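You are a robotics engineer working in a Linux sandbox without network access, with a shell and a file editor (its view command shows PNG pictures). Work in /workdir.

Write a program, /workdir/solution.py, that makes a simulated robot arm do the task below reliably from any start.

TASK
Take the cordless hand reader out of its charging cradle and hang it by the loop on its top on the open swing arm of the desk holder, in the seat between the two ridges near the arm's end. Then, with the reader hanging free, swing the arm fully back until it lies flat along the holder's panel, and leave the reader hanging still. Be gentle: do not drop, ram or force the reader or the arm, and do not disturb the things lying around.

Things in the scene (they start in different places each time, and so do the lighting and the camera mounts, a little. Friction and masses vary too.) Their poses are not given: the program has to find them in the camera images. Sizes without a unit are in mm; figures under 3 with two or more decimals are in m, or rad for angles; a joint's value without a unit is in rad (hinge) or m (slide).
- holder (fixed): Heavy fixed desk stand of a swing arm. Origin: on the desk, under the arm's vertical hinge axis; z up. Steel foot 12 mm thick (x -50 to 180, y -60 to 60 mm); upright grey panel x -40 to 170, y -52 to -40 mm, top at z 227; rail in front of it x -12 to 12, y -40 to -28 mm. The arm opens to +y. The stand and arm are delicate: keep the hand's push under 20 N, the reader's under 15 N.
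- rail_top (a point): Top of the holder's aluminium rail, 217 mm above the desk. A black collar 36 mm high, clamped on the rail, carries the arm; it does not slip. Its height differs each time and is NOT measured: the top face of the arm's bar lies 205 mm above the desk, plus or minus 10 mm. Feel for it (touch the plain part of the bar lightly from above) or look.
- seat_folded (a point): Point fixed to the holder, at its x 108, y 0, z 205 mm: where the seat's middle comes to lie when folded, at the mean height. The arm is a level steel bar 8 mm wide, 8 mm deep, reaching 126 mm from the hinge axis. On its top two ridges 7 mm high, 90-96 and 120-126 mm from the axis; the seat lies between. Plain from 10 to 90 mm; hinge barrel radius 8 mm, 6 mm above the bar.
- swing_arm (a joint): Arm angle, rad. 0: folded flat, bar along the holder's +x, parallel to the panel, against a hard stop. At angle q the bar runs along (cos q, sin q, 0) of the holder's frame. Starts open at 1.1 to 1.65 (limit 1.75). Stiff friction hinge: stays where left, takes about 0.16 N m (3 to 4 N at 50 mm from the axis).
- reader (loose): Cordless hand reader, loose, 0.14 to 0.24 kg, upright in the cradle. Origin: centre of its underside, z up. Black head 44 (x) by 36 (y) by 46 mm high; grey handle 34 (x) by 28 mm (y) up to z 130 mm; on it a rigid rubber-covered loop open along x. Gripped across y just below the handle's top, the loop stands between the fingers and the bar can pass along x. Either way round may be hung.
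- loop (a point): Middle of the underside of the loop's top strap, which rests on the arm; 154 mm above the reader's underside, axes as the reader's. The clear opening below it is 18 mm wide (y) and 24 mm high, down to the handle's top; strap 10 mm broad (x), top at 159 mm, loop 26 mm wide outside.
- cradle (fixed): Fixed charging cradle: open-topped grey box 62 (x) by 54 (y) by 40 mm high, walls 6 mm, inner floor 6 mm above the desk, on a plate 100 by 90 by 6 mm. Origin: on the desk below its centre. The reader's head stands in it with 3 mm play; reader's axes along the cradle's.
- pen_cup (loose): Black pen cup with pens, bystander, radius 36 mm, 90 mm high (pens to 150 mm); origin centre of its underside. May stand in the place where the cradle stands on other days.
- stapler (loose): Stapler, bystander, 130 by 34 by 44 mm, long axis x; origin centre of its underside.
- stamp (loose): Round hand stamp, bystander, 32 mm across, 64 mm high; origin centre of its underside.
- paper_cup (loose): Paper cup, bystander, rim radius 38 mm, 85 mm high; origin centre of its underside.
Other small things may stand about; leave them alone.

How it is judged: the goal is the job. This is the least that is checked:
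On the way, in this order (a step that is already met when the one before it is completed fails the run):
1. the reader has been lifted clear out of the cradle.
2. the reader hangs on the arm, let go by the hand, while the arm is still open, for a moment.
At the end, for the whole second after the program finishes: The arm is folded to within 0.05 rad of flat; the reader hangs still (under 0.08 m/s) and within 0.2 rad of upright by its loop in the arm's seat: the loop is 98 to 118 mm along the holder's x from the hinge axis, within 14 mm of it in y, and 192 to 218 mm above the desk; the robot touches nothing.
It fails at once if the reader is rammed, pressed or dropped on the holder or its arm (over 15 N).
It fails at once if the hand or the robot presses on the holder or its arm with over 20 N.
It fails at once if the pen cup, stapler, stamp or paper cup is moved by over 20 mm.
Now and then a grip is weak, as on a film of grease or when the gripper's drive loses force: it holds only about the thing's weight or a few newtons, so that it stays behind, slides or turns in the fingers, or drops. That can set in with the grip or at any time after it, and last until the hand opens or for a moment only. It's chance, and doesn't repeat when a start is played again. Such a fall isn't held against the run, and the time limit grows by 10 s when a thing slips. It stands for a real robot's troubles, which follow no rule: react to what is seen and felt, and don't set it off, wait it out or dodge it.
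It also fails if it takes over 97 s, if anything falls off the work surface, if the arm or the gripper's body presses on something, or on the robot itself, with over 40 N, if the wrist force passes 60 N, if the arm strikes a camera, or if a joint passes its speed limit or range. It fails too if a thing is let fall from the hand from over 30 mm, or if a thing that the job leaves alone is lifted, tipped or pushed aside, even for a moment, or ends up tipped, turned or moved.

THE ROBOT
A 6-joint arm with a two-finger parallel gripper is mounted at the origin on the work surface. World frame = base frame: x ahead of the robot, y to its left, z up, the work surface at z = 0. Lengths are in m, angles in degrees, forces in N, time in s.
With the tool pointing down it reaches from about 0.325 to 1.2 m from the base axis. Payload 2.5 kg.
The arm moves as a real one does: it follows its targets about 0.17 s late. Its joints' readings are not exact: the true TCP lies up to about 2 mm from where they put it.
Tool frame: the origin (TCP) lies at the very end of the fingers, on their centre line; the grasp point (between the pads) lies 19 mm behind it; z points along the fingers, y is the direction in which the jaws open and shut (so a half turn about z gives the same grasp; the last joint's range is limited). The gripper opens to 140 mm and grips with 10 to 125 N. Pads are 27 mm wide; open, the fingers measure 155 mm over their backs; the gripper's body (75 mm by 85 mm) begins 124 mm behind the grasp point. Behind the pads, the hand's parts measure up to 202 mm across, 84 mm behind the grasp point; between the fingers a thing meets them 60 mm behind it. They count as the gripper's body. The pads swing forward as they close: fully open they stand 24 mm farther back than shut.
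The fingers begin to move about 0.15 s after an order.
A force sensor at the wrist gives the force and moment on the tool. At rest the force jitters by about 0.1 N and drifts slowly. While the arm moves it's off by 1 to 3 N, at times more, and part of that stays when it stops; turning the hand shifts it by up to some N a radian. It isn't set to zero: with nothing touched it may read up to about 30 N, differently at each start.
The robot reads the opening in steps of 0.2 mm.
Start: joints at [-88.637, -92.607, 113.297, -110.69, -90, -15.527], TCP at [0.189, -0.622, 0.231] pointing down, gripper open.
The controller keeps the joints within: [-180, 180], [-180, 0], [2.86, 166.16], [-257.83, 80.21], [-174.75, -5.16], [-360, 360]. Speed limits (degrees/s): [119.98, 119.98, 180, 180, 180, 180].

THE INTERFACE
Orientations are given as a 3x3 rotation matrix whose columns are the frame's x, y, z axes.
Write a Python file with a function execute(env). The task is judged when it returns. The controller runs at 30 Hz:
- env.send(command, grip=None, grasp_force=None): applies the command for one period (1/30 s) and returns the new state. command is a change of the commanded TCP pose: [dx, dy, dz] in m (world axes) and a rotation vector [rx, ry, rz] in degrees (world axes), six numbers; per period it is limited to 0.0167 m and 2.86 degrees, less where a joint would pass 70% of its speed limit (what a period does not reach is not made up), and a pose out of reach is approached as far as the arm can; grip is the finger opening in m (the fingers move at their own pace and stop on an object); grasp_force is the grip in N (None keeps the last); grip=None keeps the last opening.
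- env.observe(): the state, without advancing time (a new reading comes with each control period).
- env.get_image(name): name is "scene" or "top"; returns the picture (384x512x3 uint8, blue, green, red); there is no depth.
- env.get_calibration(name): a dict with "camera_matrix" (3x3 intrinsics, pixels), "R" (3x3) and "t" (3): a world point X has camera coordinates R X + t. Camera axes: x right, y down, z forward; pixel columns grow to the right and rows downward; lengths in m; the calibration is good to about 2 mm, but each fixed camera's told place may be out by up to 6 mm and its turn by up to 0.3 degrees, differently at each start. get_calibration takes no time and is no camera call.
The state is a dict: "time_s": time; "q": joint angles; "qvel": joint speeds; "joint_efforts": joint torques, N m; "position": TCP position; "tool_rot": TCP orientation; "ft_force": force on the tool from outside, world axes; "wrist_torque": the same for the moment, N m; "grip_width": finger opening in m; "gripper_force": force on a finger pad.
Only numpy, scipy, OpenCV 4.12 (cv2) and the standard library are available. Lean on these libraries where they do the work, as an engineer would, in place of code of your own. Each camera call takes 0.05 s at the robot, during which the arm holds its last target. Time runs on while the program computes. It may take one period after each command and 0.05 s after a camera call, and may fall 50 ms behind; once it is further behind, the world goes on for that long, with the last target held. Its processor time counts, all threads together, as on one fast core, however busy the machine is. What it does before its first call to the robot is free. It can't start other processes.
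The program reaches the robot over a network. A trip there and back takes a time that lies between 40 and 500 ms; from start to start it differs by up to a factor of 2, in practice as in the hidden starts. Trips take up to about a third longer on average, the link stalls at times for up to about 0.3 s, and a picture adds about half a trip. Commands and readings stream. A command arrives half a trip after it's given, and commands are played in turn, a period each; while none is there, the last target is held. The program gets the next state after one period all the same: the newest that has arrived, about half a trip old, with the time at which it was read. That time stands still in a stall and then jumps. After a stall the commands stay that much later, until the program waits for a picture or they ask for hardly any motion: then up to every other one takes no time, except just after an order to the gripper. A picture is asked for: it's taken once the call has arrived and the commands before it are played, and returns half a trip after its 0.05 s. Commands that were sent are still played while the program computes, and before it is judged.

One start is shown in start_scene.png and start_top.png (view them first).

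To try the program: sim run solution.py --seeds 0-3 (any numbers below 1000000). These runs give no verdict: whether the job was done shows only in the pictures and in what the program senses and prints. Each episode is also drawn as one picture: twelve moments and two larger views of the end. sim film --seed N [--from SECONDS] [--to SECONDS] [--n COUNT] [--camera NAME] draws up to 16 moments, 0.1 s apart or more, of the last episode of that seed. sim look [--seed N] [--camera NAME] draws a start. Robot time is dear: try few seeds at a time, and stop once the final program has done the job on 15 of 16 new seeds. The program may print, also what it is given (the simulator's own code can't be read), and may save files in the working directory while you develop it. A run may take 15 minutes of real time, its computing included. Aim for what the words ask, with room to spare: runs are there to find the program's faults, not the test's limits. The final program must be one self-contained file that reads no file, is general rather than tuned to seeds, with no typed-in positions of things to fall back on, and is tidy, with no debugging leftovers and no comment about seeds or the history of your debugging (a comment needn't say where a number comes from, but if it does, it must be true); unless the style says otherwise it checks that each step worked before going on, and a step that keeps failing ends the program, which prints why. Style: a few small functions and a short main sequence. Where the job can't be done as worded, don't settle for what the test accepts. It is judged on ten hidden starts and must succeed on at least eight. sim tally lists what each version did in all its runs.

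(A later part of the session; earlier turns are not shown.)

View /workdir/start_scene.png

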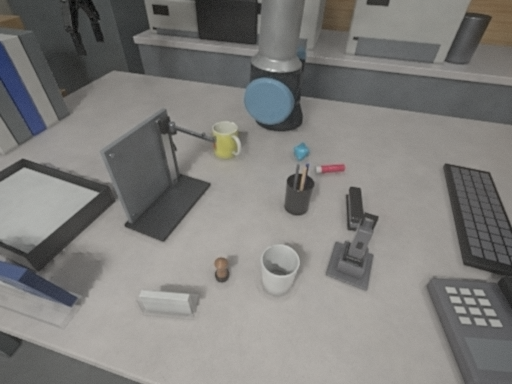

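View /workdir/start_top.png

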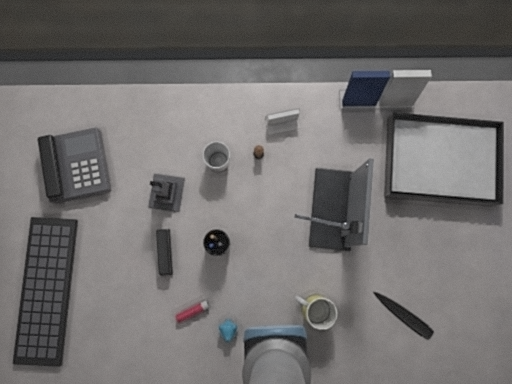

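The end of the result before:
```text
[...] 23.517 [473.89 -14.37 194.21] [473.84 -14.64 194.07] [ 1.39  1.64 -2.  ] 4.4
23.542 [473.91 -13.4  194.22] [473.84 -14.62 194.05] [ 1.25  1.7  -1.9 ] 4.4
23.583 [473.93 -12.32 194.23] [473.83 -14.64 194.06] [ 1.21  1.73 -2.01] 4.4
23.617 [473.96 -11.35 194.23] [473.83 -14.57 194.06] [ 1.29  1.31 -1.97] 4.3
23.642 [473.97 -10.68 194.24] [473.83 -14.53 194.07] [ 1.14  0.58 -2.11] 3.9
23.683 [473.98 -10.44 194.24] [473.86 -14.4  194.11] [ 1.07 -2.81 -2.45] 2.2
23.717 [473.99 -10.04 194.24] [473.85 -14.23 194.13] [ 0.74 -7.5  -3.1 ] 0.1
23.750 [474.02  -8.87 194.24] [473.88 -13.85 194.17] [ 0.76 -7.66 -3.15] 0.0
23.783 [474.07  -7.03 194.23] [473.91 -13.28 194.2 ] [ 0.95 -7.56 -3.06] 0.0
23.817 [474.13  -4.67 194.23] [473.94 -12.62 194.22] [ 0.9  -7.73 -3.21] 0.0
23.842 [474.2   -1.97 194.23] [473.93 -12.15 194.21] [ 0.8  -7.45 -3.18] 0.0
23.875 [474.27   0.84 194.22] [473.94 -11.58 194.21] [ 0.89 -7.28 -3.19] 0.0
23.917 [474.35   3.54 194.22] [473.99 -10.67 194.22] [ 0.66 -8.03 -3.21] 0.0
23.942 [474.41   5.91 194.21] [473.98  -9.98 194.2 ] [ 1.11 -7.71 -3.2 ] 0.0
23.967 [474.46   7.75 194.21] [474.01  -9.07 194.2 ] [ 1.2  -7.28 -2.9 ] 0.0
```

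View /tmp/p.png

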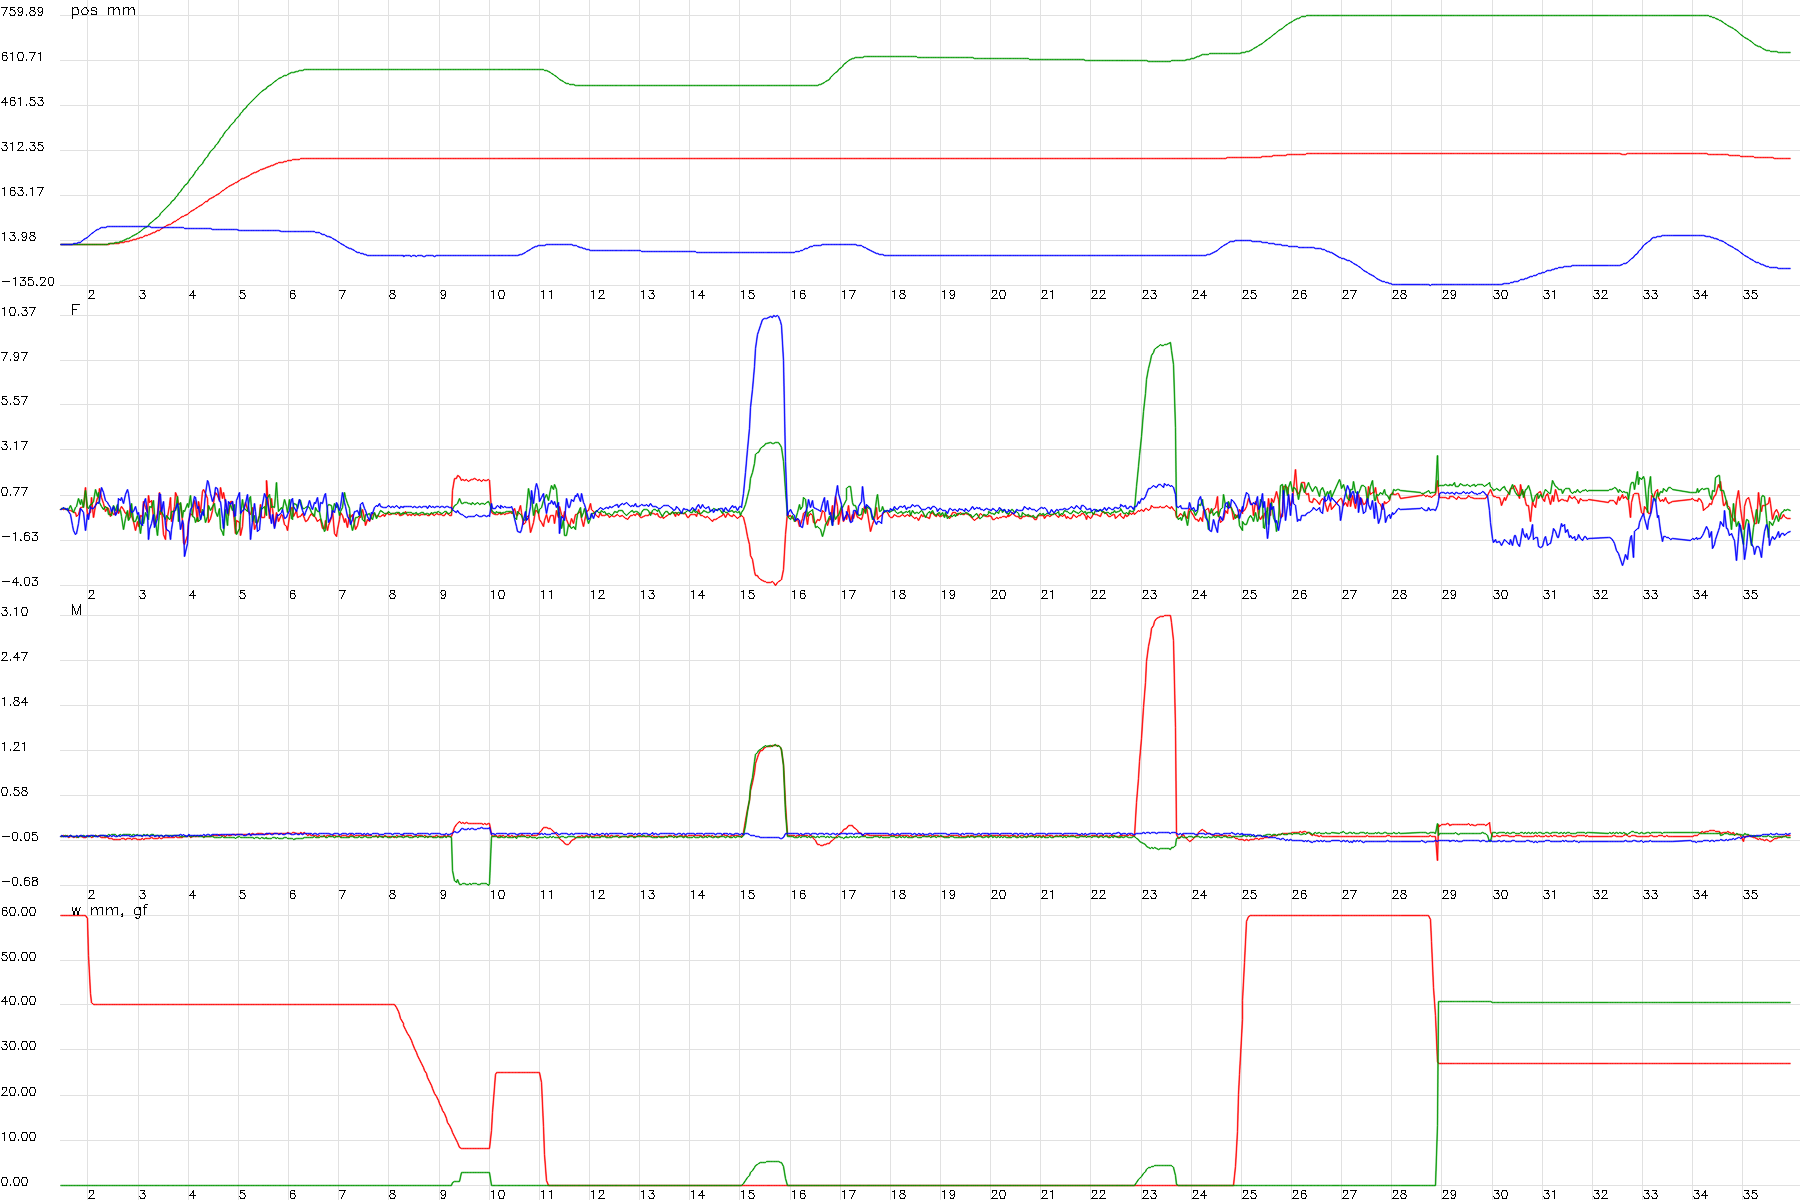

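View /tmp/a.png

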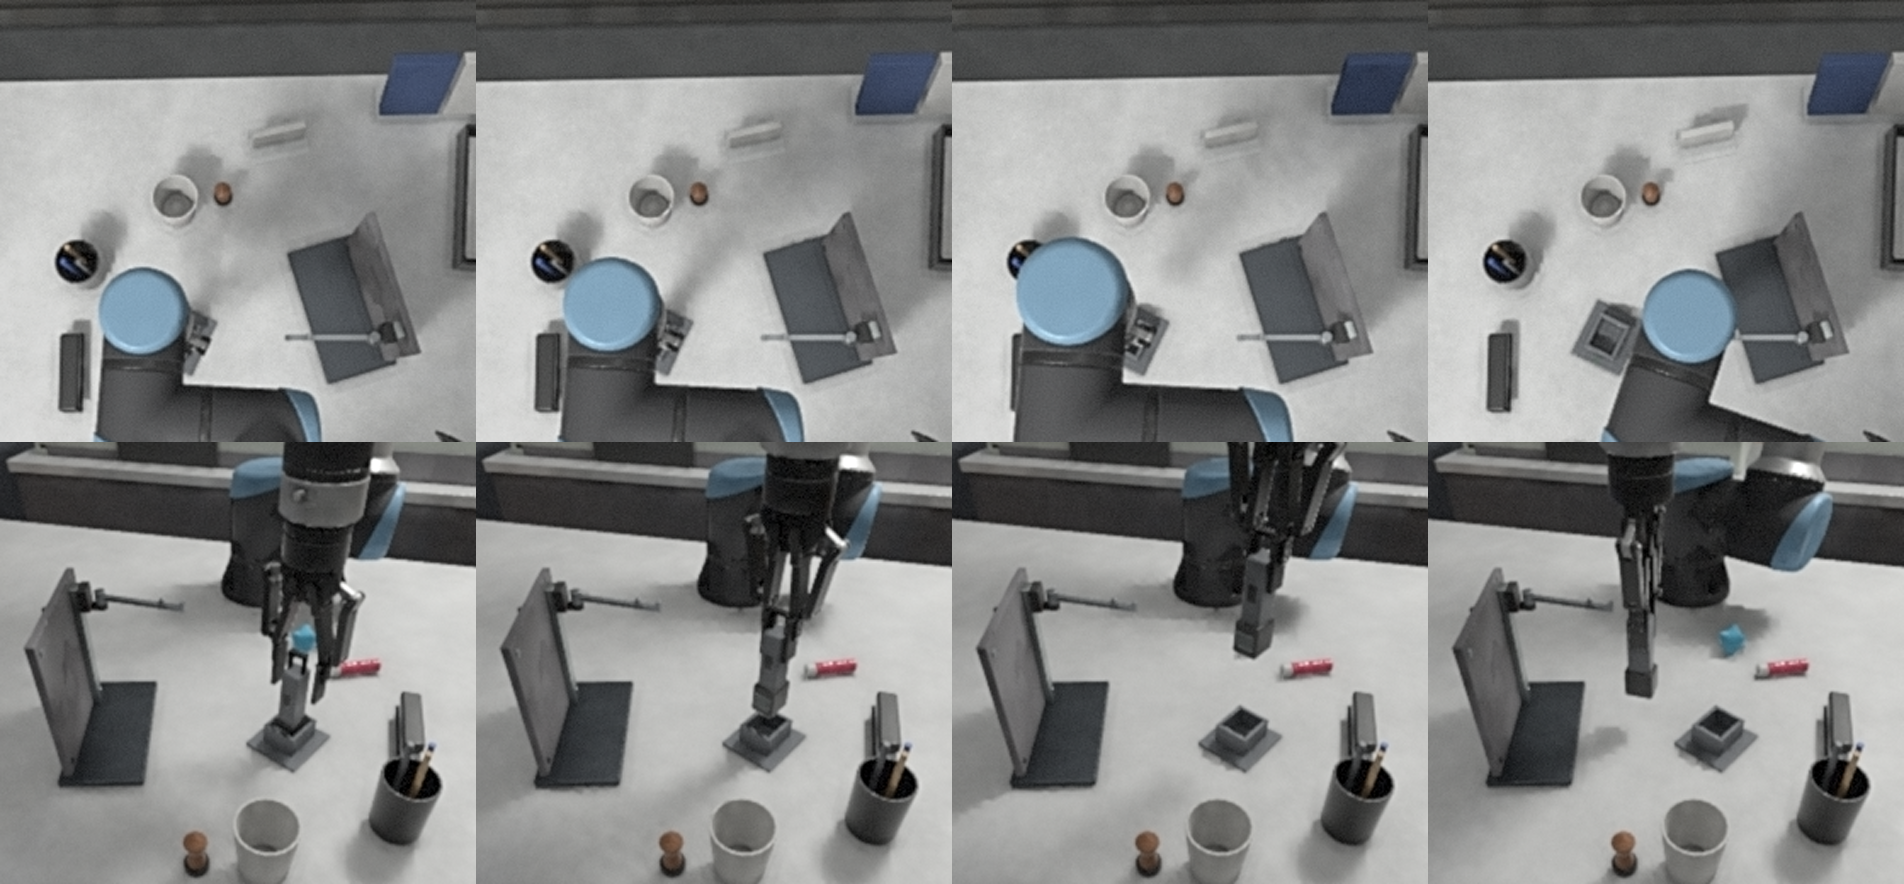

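```bash
cd /workdir; cat > dev/mot.py <<'E'


CAMERA_SIGMA = np.tile([0.003] * 3 + [0.0025] * 3 + [0.015], 2)
PERIOD = 1 / 30
READER = Shape(READER_BOXES, 5)
HELD_READER = Shape([READER_BOXES[0], (-17, 17, -14, 14, 46, 130)], 4,
                    [(-14, 14, -24, 24, 88, 250), (-20, 20, -60, 60, 150, 300)])
SEAT, BAR_END, HALF_PAD = 108, 126, 13.5
GRIP_HEIGHT, LOOP_HEIGHT = 0.090, 0.154


class Scene:
    """Where holder, arm and cradle are, in the robot's frame, and the cameras' corrections."""

    def __init__(self, env):
        self.env = env
        self.cameras = self.top, self.side = [Camera(env.get_calibration(n)) for n in ("top", "scene")]
        self.look()
        feet = footprints(self.top, 0.115, 0.05, 0.012, (1,), 4)
        holder = find(self.cameras, HOLDER, [f - turn(f[2]) @ (0.065, 0.01, 0) for f in feet], "holder")
        cradle = find(self.cameras, CRADLE, footprints(self.top, 0.05, 0.045, 0.006, (1, -1), 6), "cradle")
        self.p = np.r_[holder, cradle, np.zeros(15), 0, 0.205]
        self.adjust((6, 4, 3, 2), with_bar=False)
        self.p[21:] = self.find_bar(np.arange(1.0, 1.76, 0.02), np.arange(0.195, 0.216, 0.0025))
        self.adjust((2, 1.5))

    def look(self):
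        self.top.take([self.env.get_image("top")])
        self.side.take([self.env.get_image("scene")])

    def find_bar(self, angles, heights):
        support, *best = max((np.mean([c.support(BAR, flat_pose(*self.hinge, self.yaw + q, z))
                                       for c in self.cameras]), q, z) for q in angles for z in heights)
        print('bar', support, best)
        if support < 0.4:
            raise Failure("the swing arm is not to be seen")
        return best

    def unpack(self, p):
        self.hinge, self.yaw, self.cradle, self.desk, self.angle, self.height = p[:2], p[2], p[3:6], *p[20:]
        self.top.correct(p[6:13])
        self.side.correct(p[13:20])
        return [(HOLDER, flat_pose(*p[:3], self.desk)), (CRADLE, flat_pose(*self.cradle, self.desk)),
                (BAR, self.bar_pose())]

    def adjust(self, reaches, with_bar=True, felt=lambda: []):
        start = self.p
        self.p = fit(self.cameras, lambda p: self.unpack(p)[:2 + with_bar], start,
                     lambda p: np.r_[p[6:20] / CAMERA_SIGMA, p[20] / MM, (p[21:] - start[21:]) / (0.1, 0.01), felt()],
                     reaches)

    def bar_pose(self, angle=None):
        return flat_pose(*self.hinge, self.yaw + (self.angle if angle is None else angle), self.height)

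    def at_bar(self, along, across, above, angle=None):
        """The point so many mm from the hinge axis and the top of the bar."""
        R, origin = self.bar_pose(angle)
        return origin + R @ (along, across, above) * MM

    def from_bar(self, point):
        R, origin = self.bar_pose()
        return R.T @ (point - origin) / MM


def down(yaw):
    return turn(yaw) @ np.diag([1.0, -1, -1])


class Blocked(Failure):
    pass


class Robot:
    def __init__(self, env):
        self.env = env
        self.state = env.observe()
        self.position, self.rot = np.array(self.state["position"]), np.array(self.state["tool_rot"])

    def step(self, position=None, rot=None, **grip):
        position = self.position if position is None else np.array(position)
        rot = self.rot if rot is None else rot
        command = np.r_[position - self.position, Rotation.from_matrix(rot @ self.rot.T).as_rotvec(degrees=True)]
        self.position, self.rot = position, rot
        self.state = self.env.send(command, **grip)

    def wait(self, seconds, **grip):
        for _ in range(round(seconds / PERIOD)):
            self.step(**grip)

    def settle(self):
        """Wait for the arm to arrive; return the force at rest."""
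        for _ in range(30):
            self.step()
            if np.linalg.norm(self.state["position"] - self.position) < 0.3 * MM:
                break
        forces = []
        for _ in range(5):
            self.step()
            forces.append(self.state["ft_force"])
        return np.mean(forces[1:], axis=0)

    def facing(self, yaw):
        """The nearer of the two downward hand attitudes with the pads' faces along yaw."""
        return max(down(yaw), down(yaw + np.pi), key=lambda R: np.trace(R @ self.rot.T))

    def follow(self, path, seconds, limit=10.0):
        free = self.state["ft_force"]
        for u in np.linspace(0, np.pi, int(seconds / PERIOD) + 2)[1:]:
            self.step(*path((1 - np.cos(u)) / 2))
            if np.linalg.norm(self.state["ft_force"] - free) > limit:
                self.step(self.state["position"])
                raise Blocked("the hand met something on its way")

    def move(self, position, rot=None, speed=0.35, acceleration=0.8):
        p0, r0 = self.position, self.rot
        swing = Rotation.from_matrix((r0 if rot is None else rot) @ r0.T).as_rotvec()
        length = np.linalg.norm(position - p0)
        seconds = np.pi / 2 * max(length / speed, np.linalg.norm(swing) / 1.3, np.sqrt(2 * length / acceleration))
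        self.follow(lambda s: (p0 + s * (position - p0), Rotation.from_rotvec(s * swing).as_matrix() @ r0), seconds)

    def probe(self, goal, threshold=1.2, lead=0.9 * MM, free=None):
        """Creep to goal; stop at a touch and return its place, or None. The target leads the hand by
        no more than lead, which bounds the force (about 10 N per mm) however late the link is."""
        free = self.settle() if free is None else free
        start, length = self.position, np.linalg.norm(goal - self.position)
        direction, gone = (goal - start) / length, 0.0
        for _ in range(int((2 + length / lead) / PERIOD)):
            reached = (self.state["position"] - start) @ direction
            if (free - self.state["ft_force"]) @ direction > threshold:
                self.step(start + reached * direction - 0.5 * MM * direction)
                return start + reached * direction
            if gone == length and reached > length - 0.8 * lead:
                return None
            gone = min(gone + lead / 8, max(reached + lead, gone), length)
            self.step(start + gone * direction)
        raise Failure("the hand does not advance")


def centre_bar(robot):
    """Close the fingers slowly to the bar's width, which swings it to their middle; return its former offset."""
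    robot.settle()
    free, last, offset = robot.state["wrist_torque"], robot.state["grip_width"], None
    for width in np.r_[np.linspace(last, 8 * MM, 36), np.full(40, 8 * MM)]:
        robot.step(grip=width)
        now = robot.state["grip_width"]
        push = np.cross(UP, robot.state["wrist_torque"] - free) @ robot.rot[:, 1]
        if offset is None and (abs(push) > 0.15 or robot.state["gripper_force"] > 0.4):
            offset = -np.sign(push) * robot.rot[:, 1] * max((now + last) / 2 - 8 * MM, 0) / 2
        last = now
        if now < 8.5 * MM:
            return np.zeros(3) if offset is None else offset
    raise Failure("the fingers do not close on the bar")


def feel_bar(robot, scene):
    """Touch the bar's sides, top and end, and bring scene and cameras into line with that."""
    robot.step(grip=0.036, grasp_force=10)
    robot.move(robot.position + 0.04 * UP)
    robot.move(scene.at_bar(SEAT, 0, 60), robot.facing(scene.yaw + scene.angle))
    middle = scene.at_bar(SEAT, 0, -10)
    robot.move(middle, speed=0.12)
    side = middle + centre_bar(robot)
    robot.wait(0.2, grip=0.02)
    robot.move(scene.at_bar(SEAT, 0, 18))
    robot.move(scene.at_bar(60, 0, 12))
    robot.step(grip=0)
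    robot.move(scene.at_bar(60, 0, 6), speed=0.03)
    top = robot.probe(scene.at_bar(60, 0, -8))
    if top is None:
        raise Failure("the bar's top was not felt")
    robot.move(scene.at_bar(60, 0, 18))
    robot.move(scene.at_bar(BAR_END + HALF_PAD + 9, 0, 18))
    robot.move(scene.at_bar(BAR_END + HALF_PAD + 9, 0, -8), speed=0.06)
    end = robot.probe(scene.at_bar(BAR_END + HALF_PAD - 11, 0, -8))
    if end is None:
        raise Failure("the bar's end was not felt")
    robot.move(end + scene.bar_pose()[0][:, 0] * 0.008)
    misses = lambda: np.array([scene.from_bar(end)[0] - BAR_END - HALF_PAD, scene.from_bar(side)[1], scene.from_bar(top)[2]])
    print('miss', misses(), scene.p * 1e3)
    scene.adjust((3, 2, 1.5), felt=lambda: misses() / 0.2)
    print('miss', misses(), scene.p * 1e3)
    scene.angle += scene.from_bar(middle)[1] / SEAT


def pick(robot, scene):
    x, y, yaw = scene.cradle
    grasp = np.array([x, y, scene.desk + 0.006 + GRIP_HEIGHT])
    robot.step(grip=0.055)
    robot.move(np.r_[robot.position[:2], 0.235])
    robot.move(np.r_[x, y, 0.2], robot.facing(yaw))
    robot.move(grasp, speed=0.15)
    robot.settle()
    for width in np.linspace(0.055, 0.02, 12):
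        robot.step(grip=width, grasp_force=60)
    robot.wait(0.5, grip=0)
    print('grip', robot.state['time_s'], robot.state['grip_width'], robot.state['gripper_force'])
    robot.move(grasp + 0.045 * UP, speed=0.06)
    robot.move(grasp + 0.165 * UP, speed=0.2, acceleration=0.5)


def held_pose(robot, scene):
    """The reader's pose in the hand."""
    robot.settle()
    scene.side.take([scene.env.get_image("scene")])
    R = robot.rot @ np.diag([1.0, -1, -1])

    def pose(p):
        tilted = R @ Rotation.from_rotvec([0, p[2], 0]).as_matrix()
        return tilted, robot.position + R @ (p[0], p[3], 0) + tilted @ (0, 0, p[1] - GRIP_HEIGHT)

    guesses = [(0, z, a, 0) for z in np.arange(-0.066, 0.01, 0.002) for a in (-0.1, -0.05, 0, 0.05, 0.1)]
    guess = max(guesses, key=lambda p: scene.side.support(HELD_READER, pose(p), 1.5))
    p = fit([scene.side], lambda p: [(HELD_READER, pose(p))], guess, lambda p: p / (0.002, 0.03, 0.05, 0.0007), (3, 2, 1.5, 1.5))
    print('held', robot.state['time_s'], guess, p * 1e3, scene.side.support(HELD_READER, pose(p)), robot.state['grip_width'], robot.state['gripper_force'])
    return pose(p)


def hang(robot, scene):
    rot = robot.facing(scene.yaw + scene.angle)
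    before = scene.at_bar(175, 0, 12) + (GRIP_HEIGHT - LOOP_HEIGHT) * UP
    robot.move(np.r_[before[:2], robot.position[2]], rot, speed=0.25, acceleration=0.5)
    robot.move(before, speed=0.2, acceleration=0.5)
    R, origin = held_pose(robot, scene)
    offset = robot.position - (origin + R[:, 2] * LOOP_HEIGHT)
    loop_at = lambda along, above: scene.at_bar(along, 0, above) + offset
    robot.move(loop_at(147, 11.5), speed=0.08)
    t = robot.probe(loop_at(127, 11.5), 1.5)
    if t is None:
        t = robot.probe(loop_at(SEAT, 11.5), 1.5)
    if t is not None:
        raise Failure("hit at %s" % scene.from_bar(t - offset))
    robot.move(loop_at(SEAT, 5), speed=0.02)
    t = robot.probe(loop_at(SEAT, -6), 1.0, 0.7 * MM)
    if t is None:
        raise Failure("no seat")
    print('seat', robot.state['time_s'], scene.from_bar(t - offset))
    robot.step(t)
    robot.wait(0.3)
    for width in np.linspace(0.026, 0.05, 15):
        robot.step(grip=width)
    robot.wait(0.2)
    robot.move(scene.at_bar(SEAT, 0, 35), speed=0.15)


def hanging(scene, angle):
    def pose(p):
        R = scene.bar_pose(angle)[0] @ Rotation.from_rotvec([p[1], p[2], 0]).as_matrix()
        return R, scene.at_bar(p[0], p[3], 0, angle) - R[:, 2] * LOOP_HEIGHT
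    scene.look()
    p = fit([scene.side], lambda p: [(READER, pose(p))], (SEAT, 0, 0, 0), lambda p: (p - (SEAT, 0, 0, 0)) / (5, .05, .05, 3), (4, 3, 2, 1.5))
    print('hanging', p, scene.side.support(READER, pose(p)))


def fold(robot, scene):
    radius, across, depth = 60, HALF_PAD + 4, -9
    start = scene.angle + 0.1
    robot.step(grip=0, grasp_force=20)
    rot = robot.facing(scene.yaw + start + np.pi / 2 + 0.01)
    robot.move(scene.at_bar(radius, across, 35, start), rot)
    robot.move(scene.at_bar(radius, across, depth, start), speed=0.08)

    def arc(s):
        q = start + s * (0.12 - start)
        return scene.at_bar(radius, across, depth, q), turn(q - start) @ rot

    robot.follow(arc, 3.0 * start)
    robot.move(scene.at_bar(radius, across + 1, depth, 0.12), turn(-start) @ rot)
    t = robot.probe(scene.at_bar(radius, across - 7, depth, 0), 6.0, 1.2 * MM)
    scene.angle = 0
    print('stop', robot.state['time_s'], t is None or scene.from_bar(t) - (radius, across, depth))
    robot.move(scene.at_bar(radius, across + 10, depth), speed=0.05)
    robot.move(scene.at_bar(radius, across + 10, 50))
    robot.move(scene.at_bar(0, 200, 80))
    robot.settle()


def execute(env):
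    try:
        scene, robot = Scene(env), Robot(env)
        feel_bar(robot, scene)
        pick(robot, scene)
        hang(robot, scene)
        hanging(scene, scene.angle)
        fold(robot, scene)
        hanging(scene, 0)
        scene.find_bar(np.arange(-0.04, 0.5, 0.01), [scene.height])
    except Failure as failure:
        print("Stopped:", failure)
        scene.look()
E
cat dev/vis.py dev/mot.py dev/log.py > dev/x.py; sim run dev/x.py --seeds 1-2
```

```text
seed 1: ran (38.19 s, 1.32 s of it while the program computed)
  peaks (forces smoothed over 0.04 s; joint_speed as a share of its limit): {'wrist_N': 5.99, 'joint_speed': 0.33}
  printed:
    bar 0.8167174653632728 [1.2800000000000002, 0.2025]
    miss [-3.215   1.8968 -1.2152] [ 470.4021 -150.6332  269.5243  488.3086  137.8425 2678.9279    1.3005   -2.1851   -0.5222    3.156     1.6514   -1.0592   -0.7538   -1.2993    2.1854    3.1349    0.1806   -2.3454    2.1263
        2.6234   -0.3029 1275.986   203.7638]
    miss [-3.215   1.8968 -1.2152] [ 470.4021 -150.6332  269.5243  488.3086  137.8425 2678.9279    1.3005   -2.1851   -0.5222    3.156     1.6514   -1.0592   -0.7538   -1.2993    2.1854    3.1349    0.1806   -2.3454    2.1263
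        2.6234   -0.3029 1275.986   203.7638]
    grip 24.0833 0.026335 58.91274869441986
    held 29.5167 (0, 0.004000000000000059, 0, 0) [-1.0396  5.8793 -1.6393 -0.1255] 0.6676159438213817 0.026335 58.55442523956299
    Stopped: hit at [132.0462   0.      11.5   ]
    /workdir/data/log_222624898.pkl
seed 2: ran (66.06 s, 1.43 s of it while the program computed)
  peaks (forces smoothed over 0.04 s; joint_speed as a share of its limit): {'wrist_N': 11.33, 'joint_speed': 0.52}
  printed:
    bar 0.8696636026941251 [1.4200000000000004, 0.21000000000000002]
    miss [-1.5156 -0.     -0.7652] [ 452.4835 -198.4051 6036.7946  453.5779  115.0192  153.1417   -2.5339    0.9051   -1.0467   -0.0233   -1.9606   -0.5269   -4.8409    2.5344   -0.9047    2.424     1.9059   -0.43     -0.1019
       11.6312   -0.1472 1431.6001  209.419 ]
    miss [-1.5156 -0.     -0.7652] [ 452.4835 -198.4051 6036.7946  453.5779  115.0192  153.1417   -2.5339    0.9051   -1.0467   -0.0233   -1.9606   -0.5269   -4.8409    2.5344   -0.9047    2.424     1.9059   -0.43     -0.1019
       11.6312   -0.1472 1431.6001  209.419 ]
    grip 23.6 0.026335 58.7747597694397
    held 28.925 (0, 0.004000000000000059, 0, 0) [  0.1275   2.7304 -19.1042  -0.0725] 0.6238721980326712 0.026335 58.59208345413208
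    seat 47.475 [108.     -0.      2.626]
    hanging [107.9096   0.0263   0.0263  -1.0114] 0.6451335095938502
    stop 61.4417 [-0.8603 -2.107  -0.    ]
    hanging [108.1764  -0.0067   0.0268   1.0854] 0.6742297304046291
    bar 0.6933948613904899 [6.938893903907228e-18, 0.20941902720469885]
    /workdir/data/log_222643121.pkl
seed 1 drawn, picture: /workdir/pics/film_19_1.png
seed 2 drawn, picture: /workdir/pics/film_19_2.png
2 run
```

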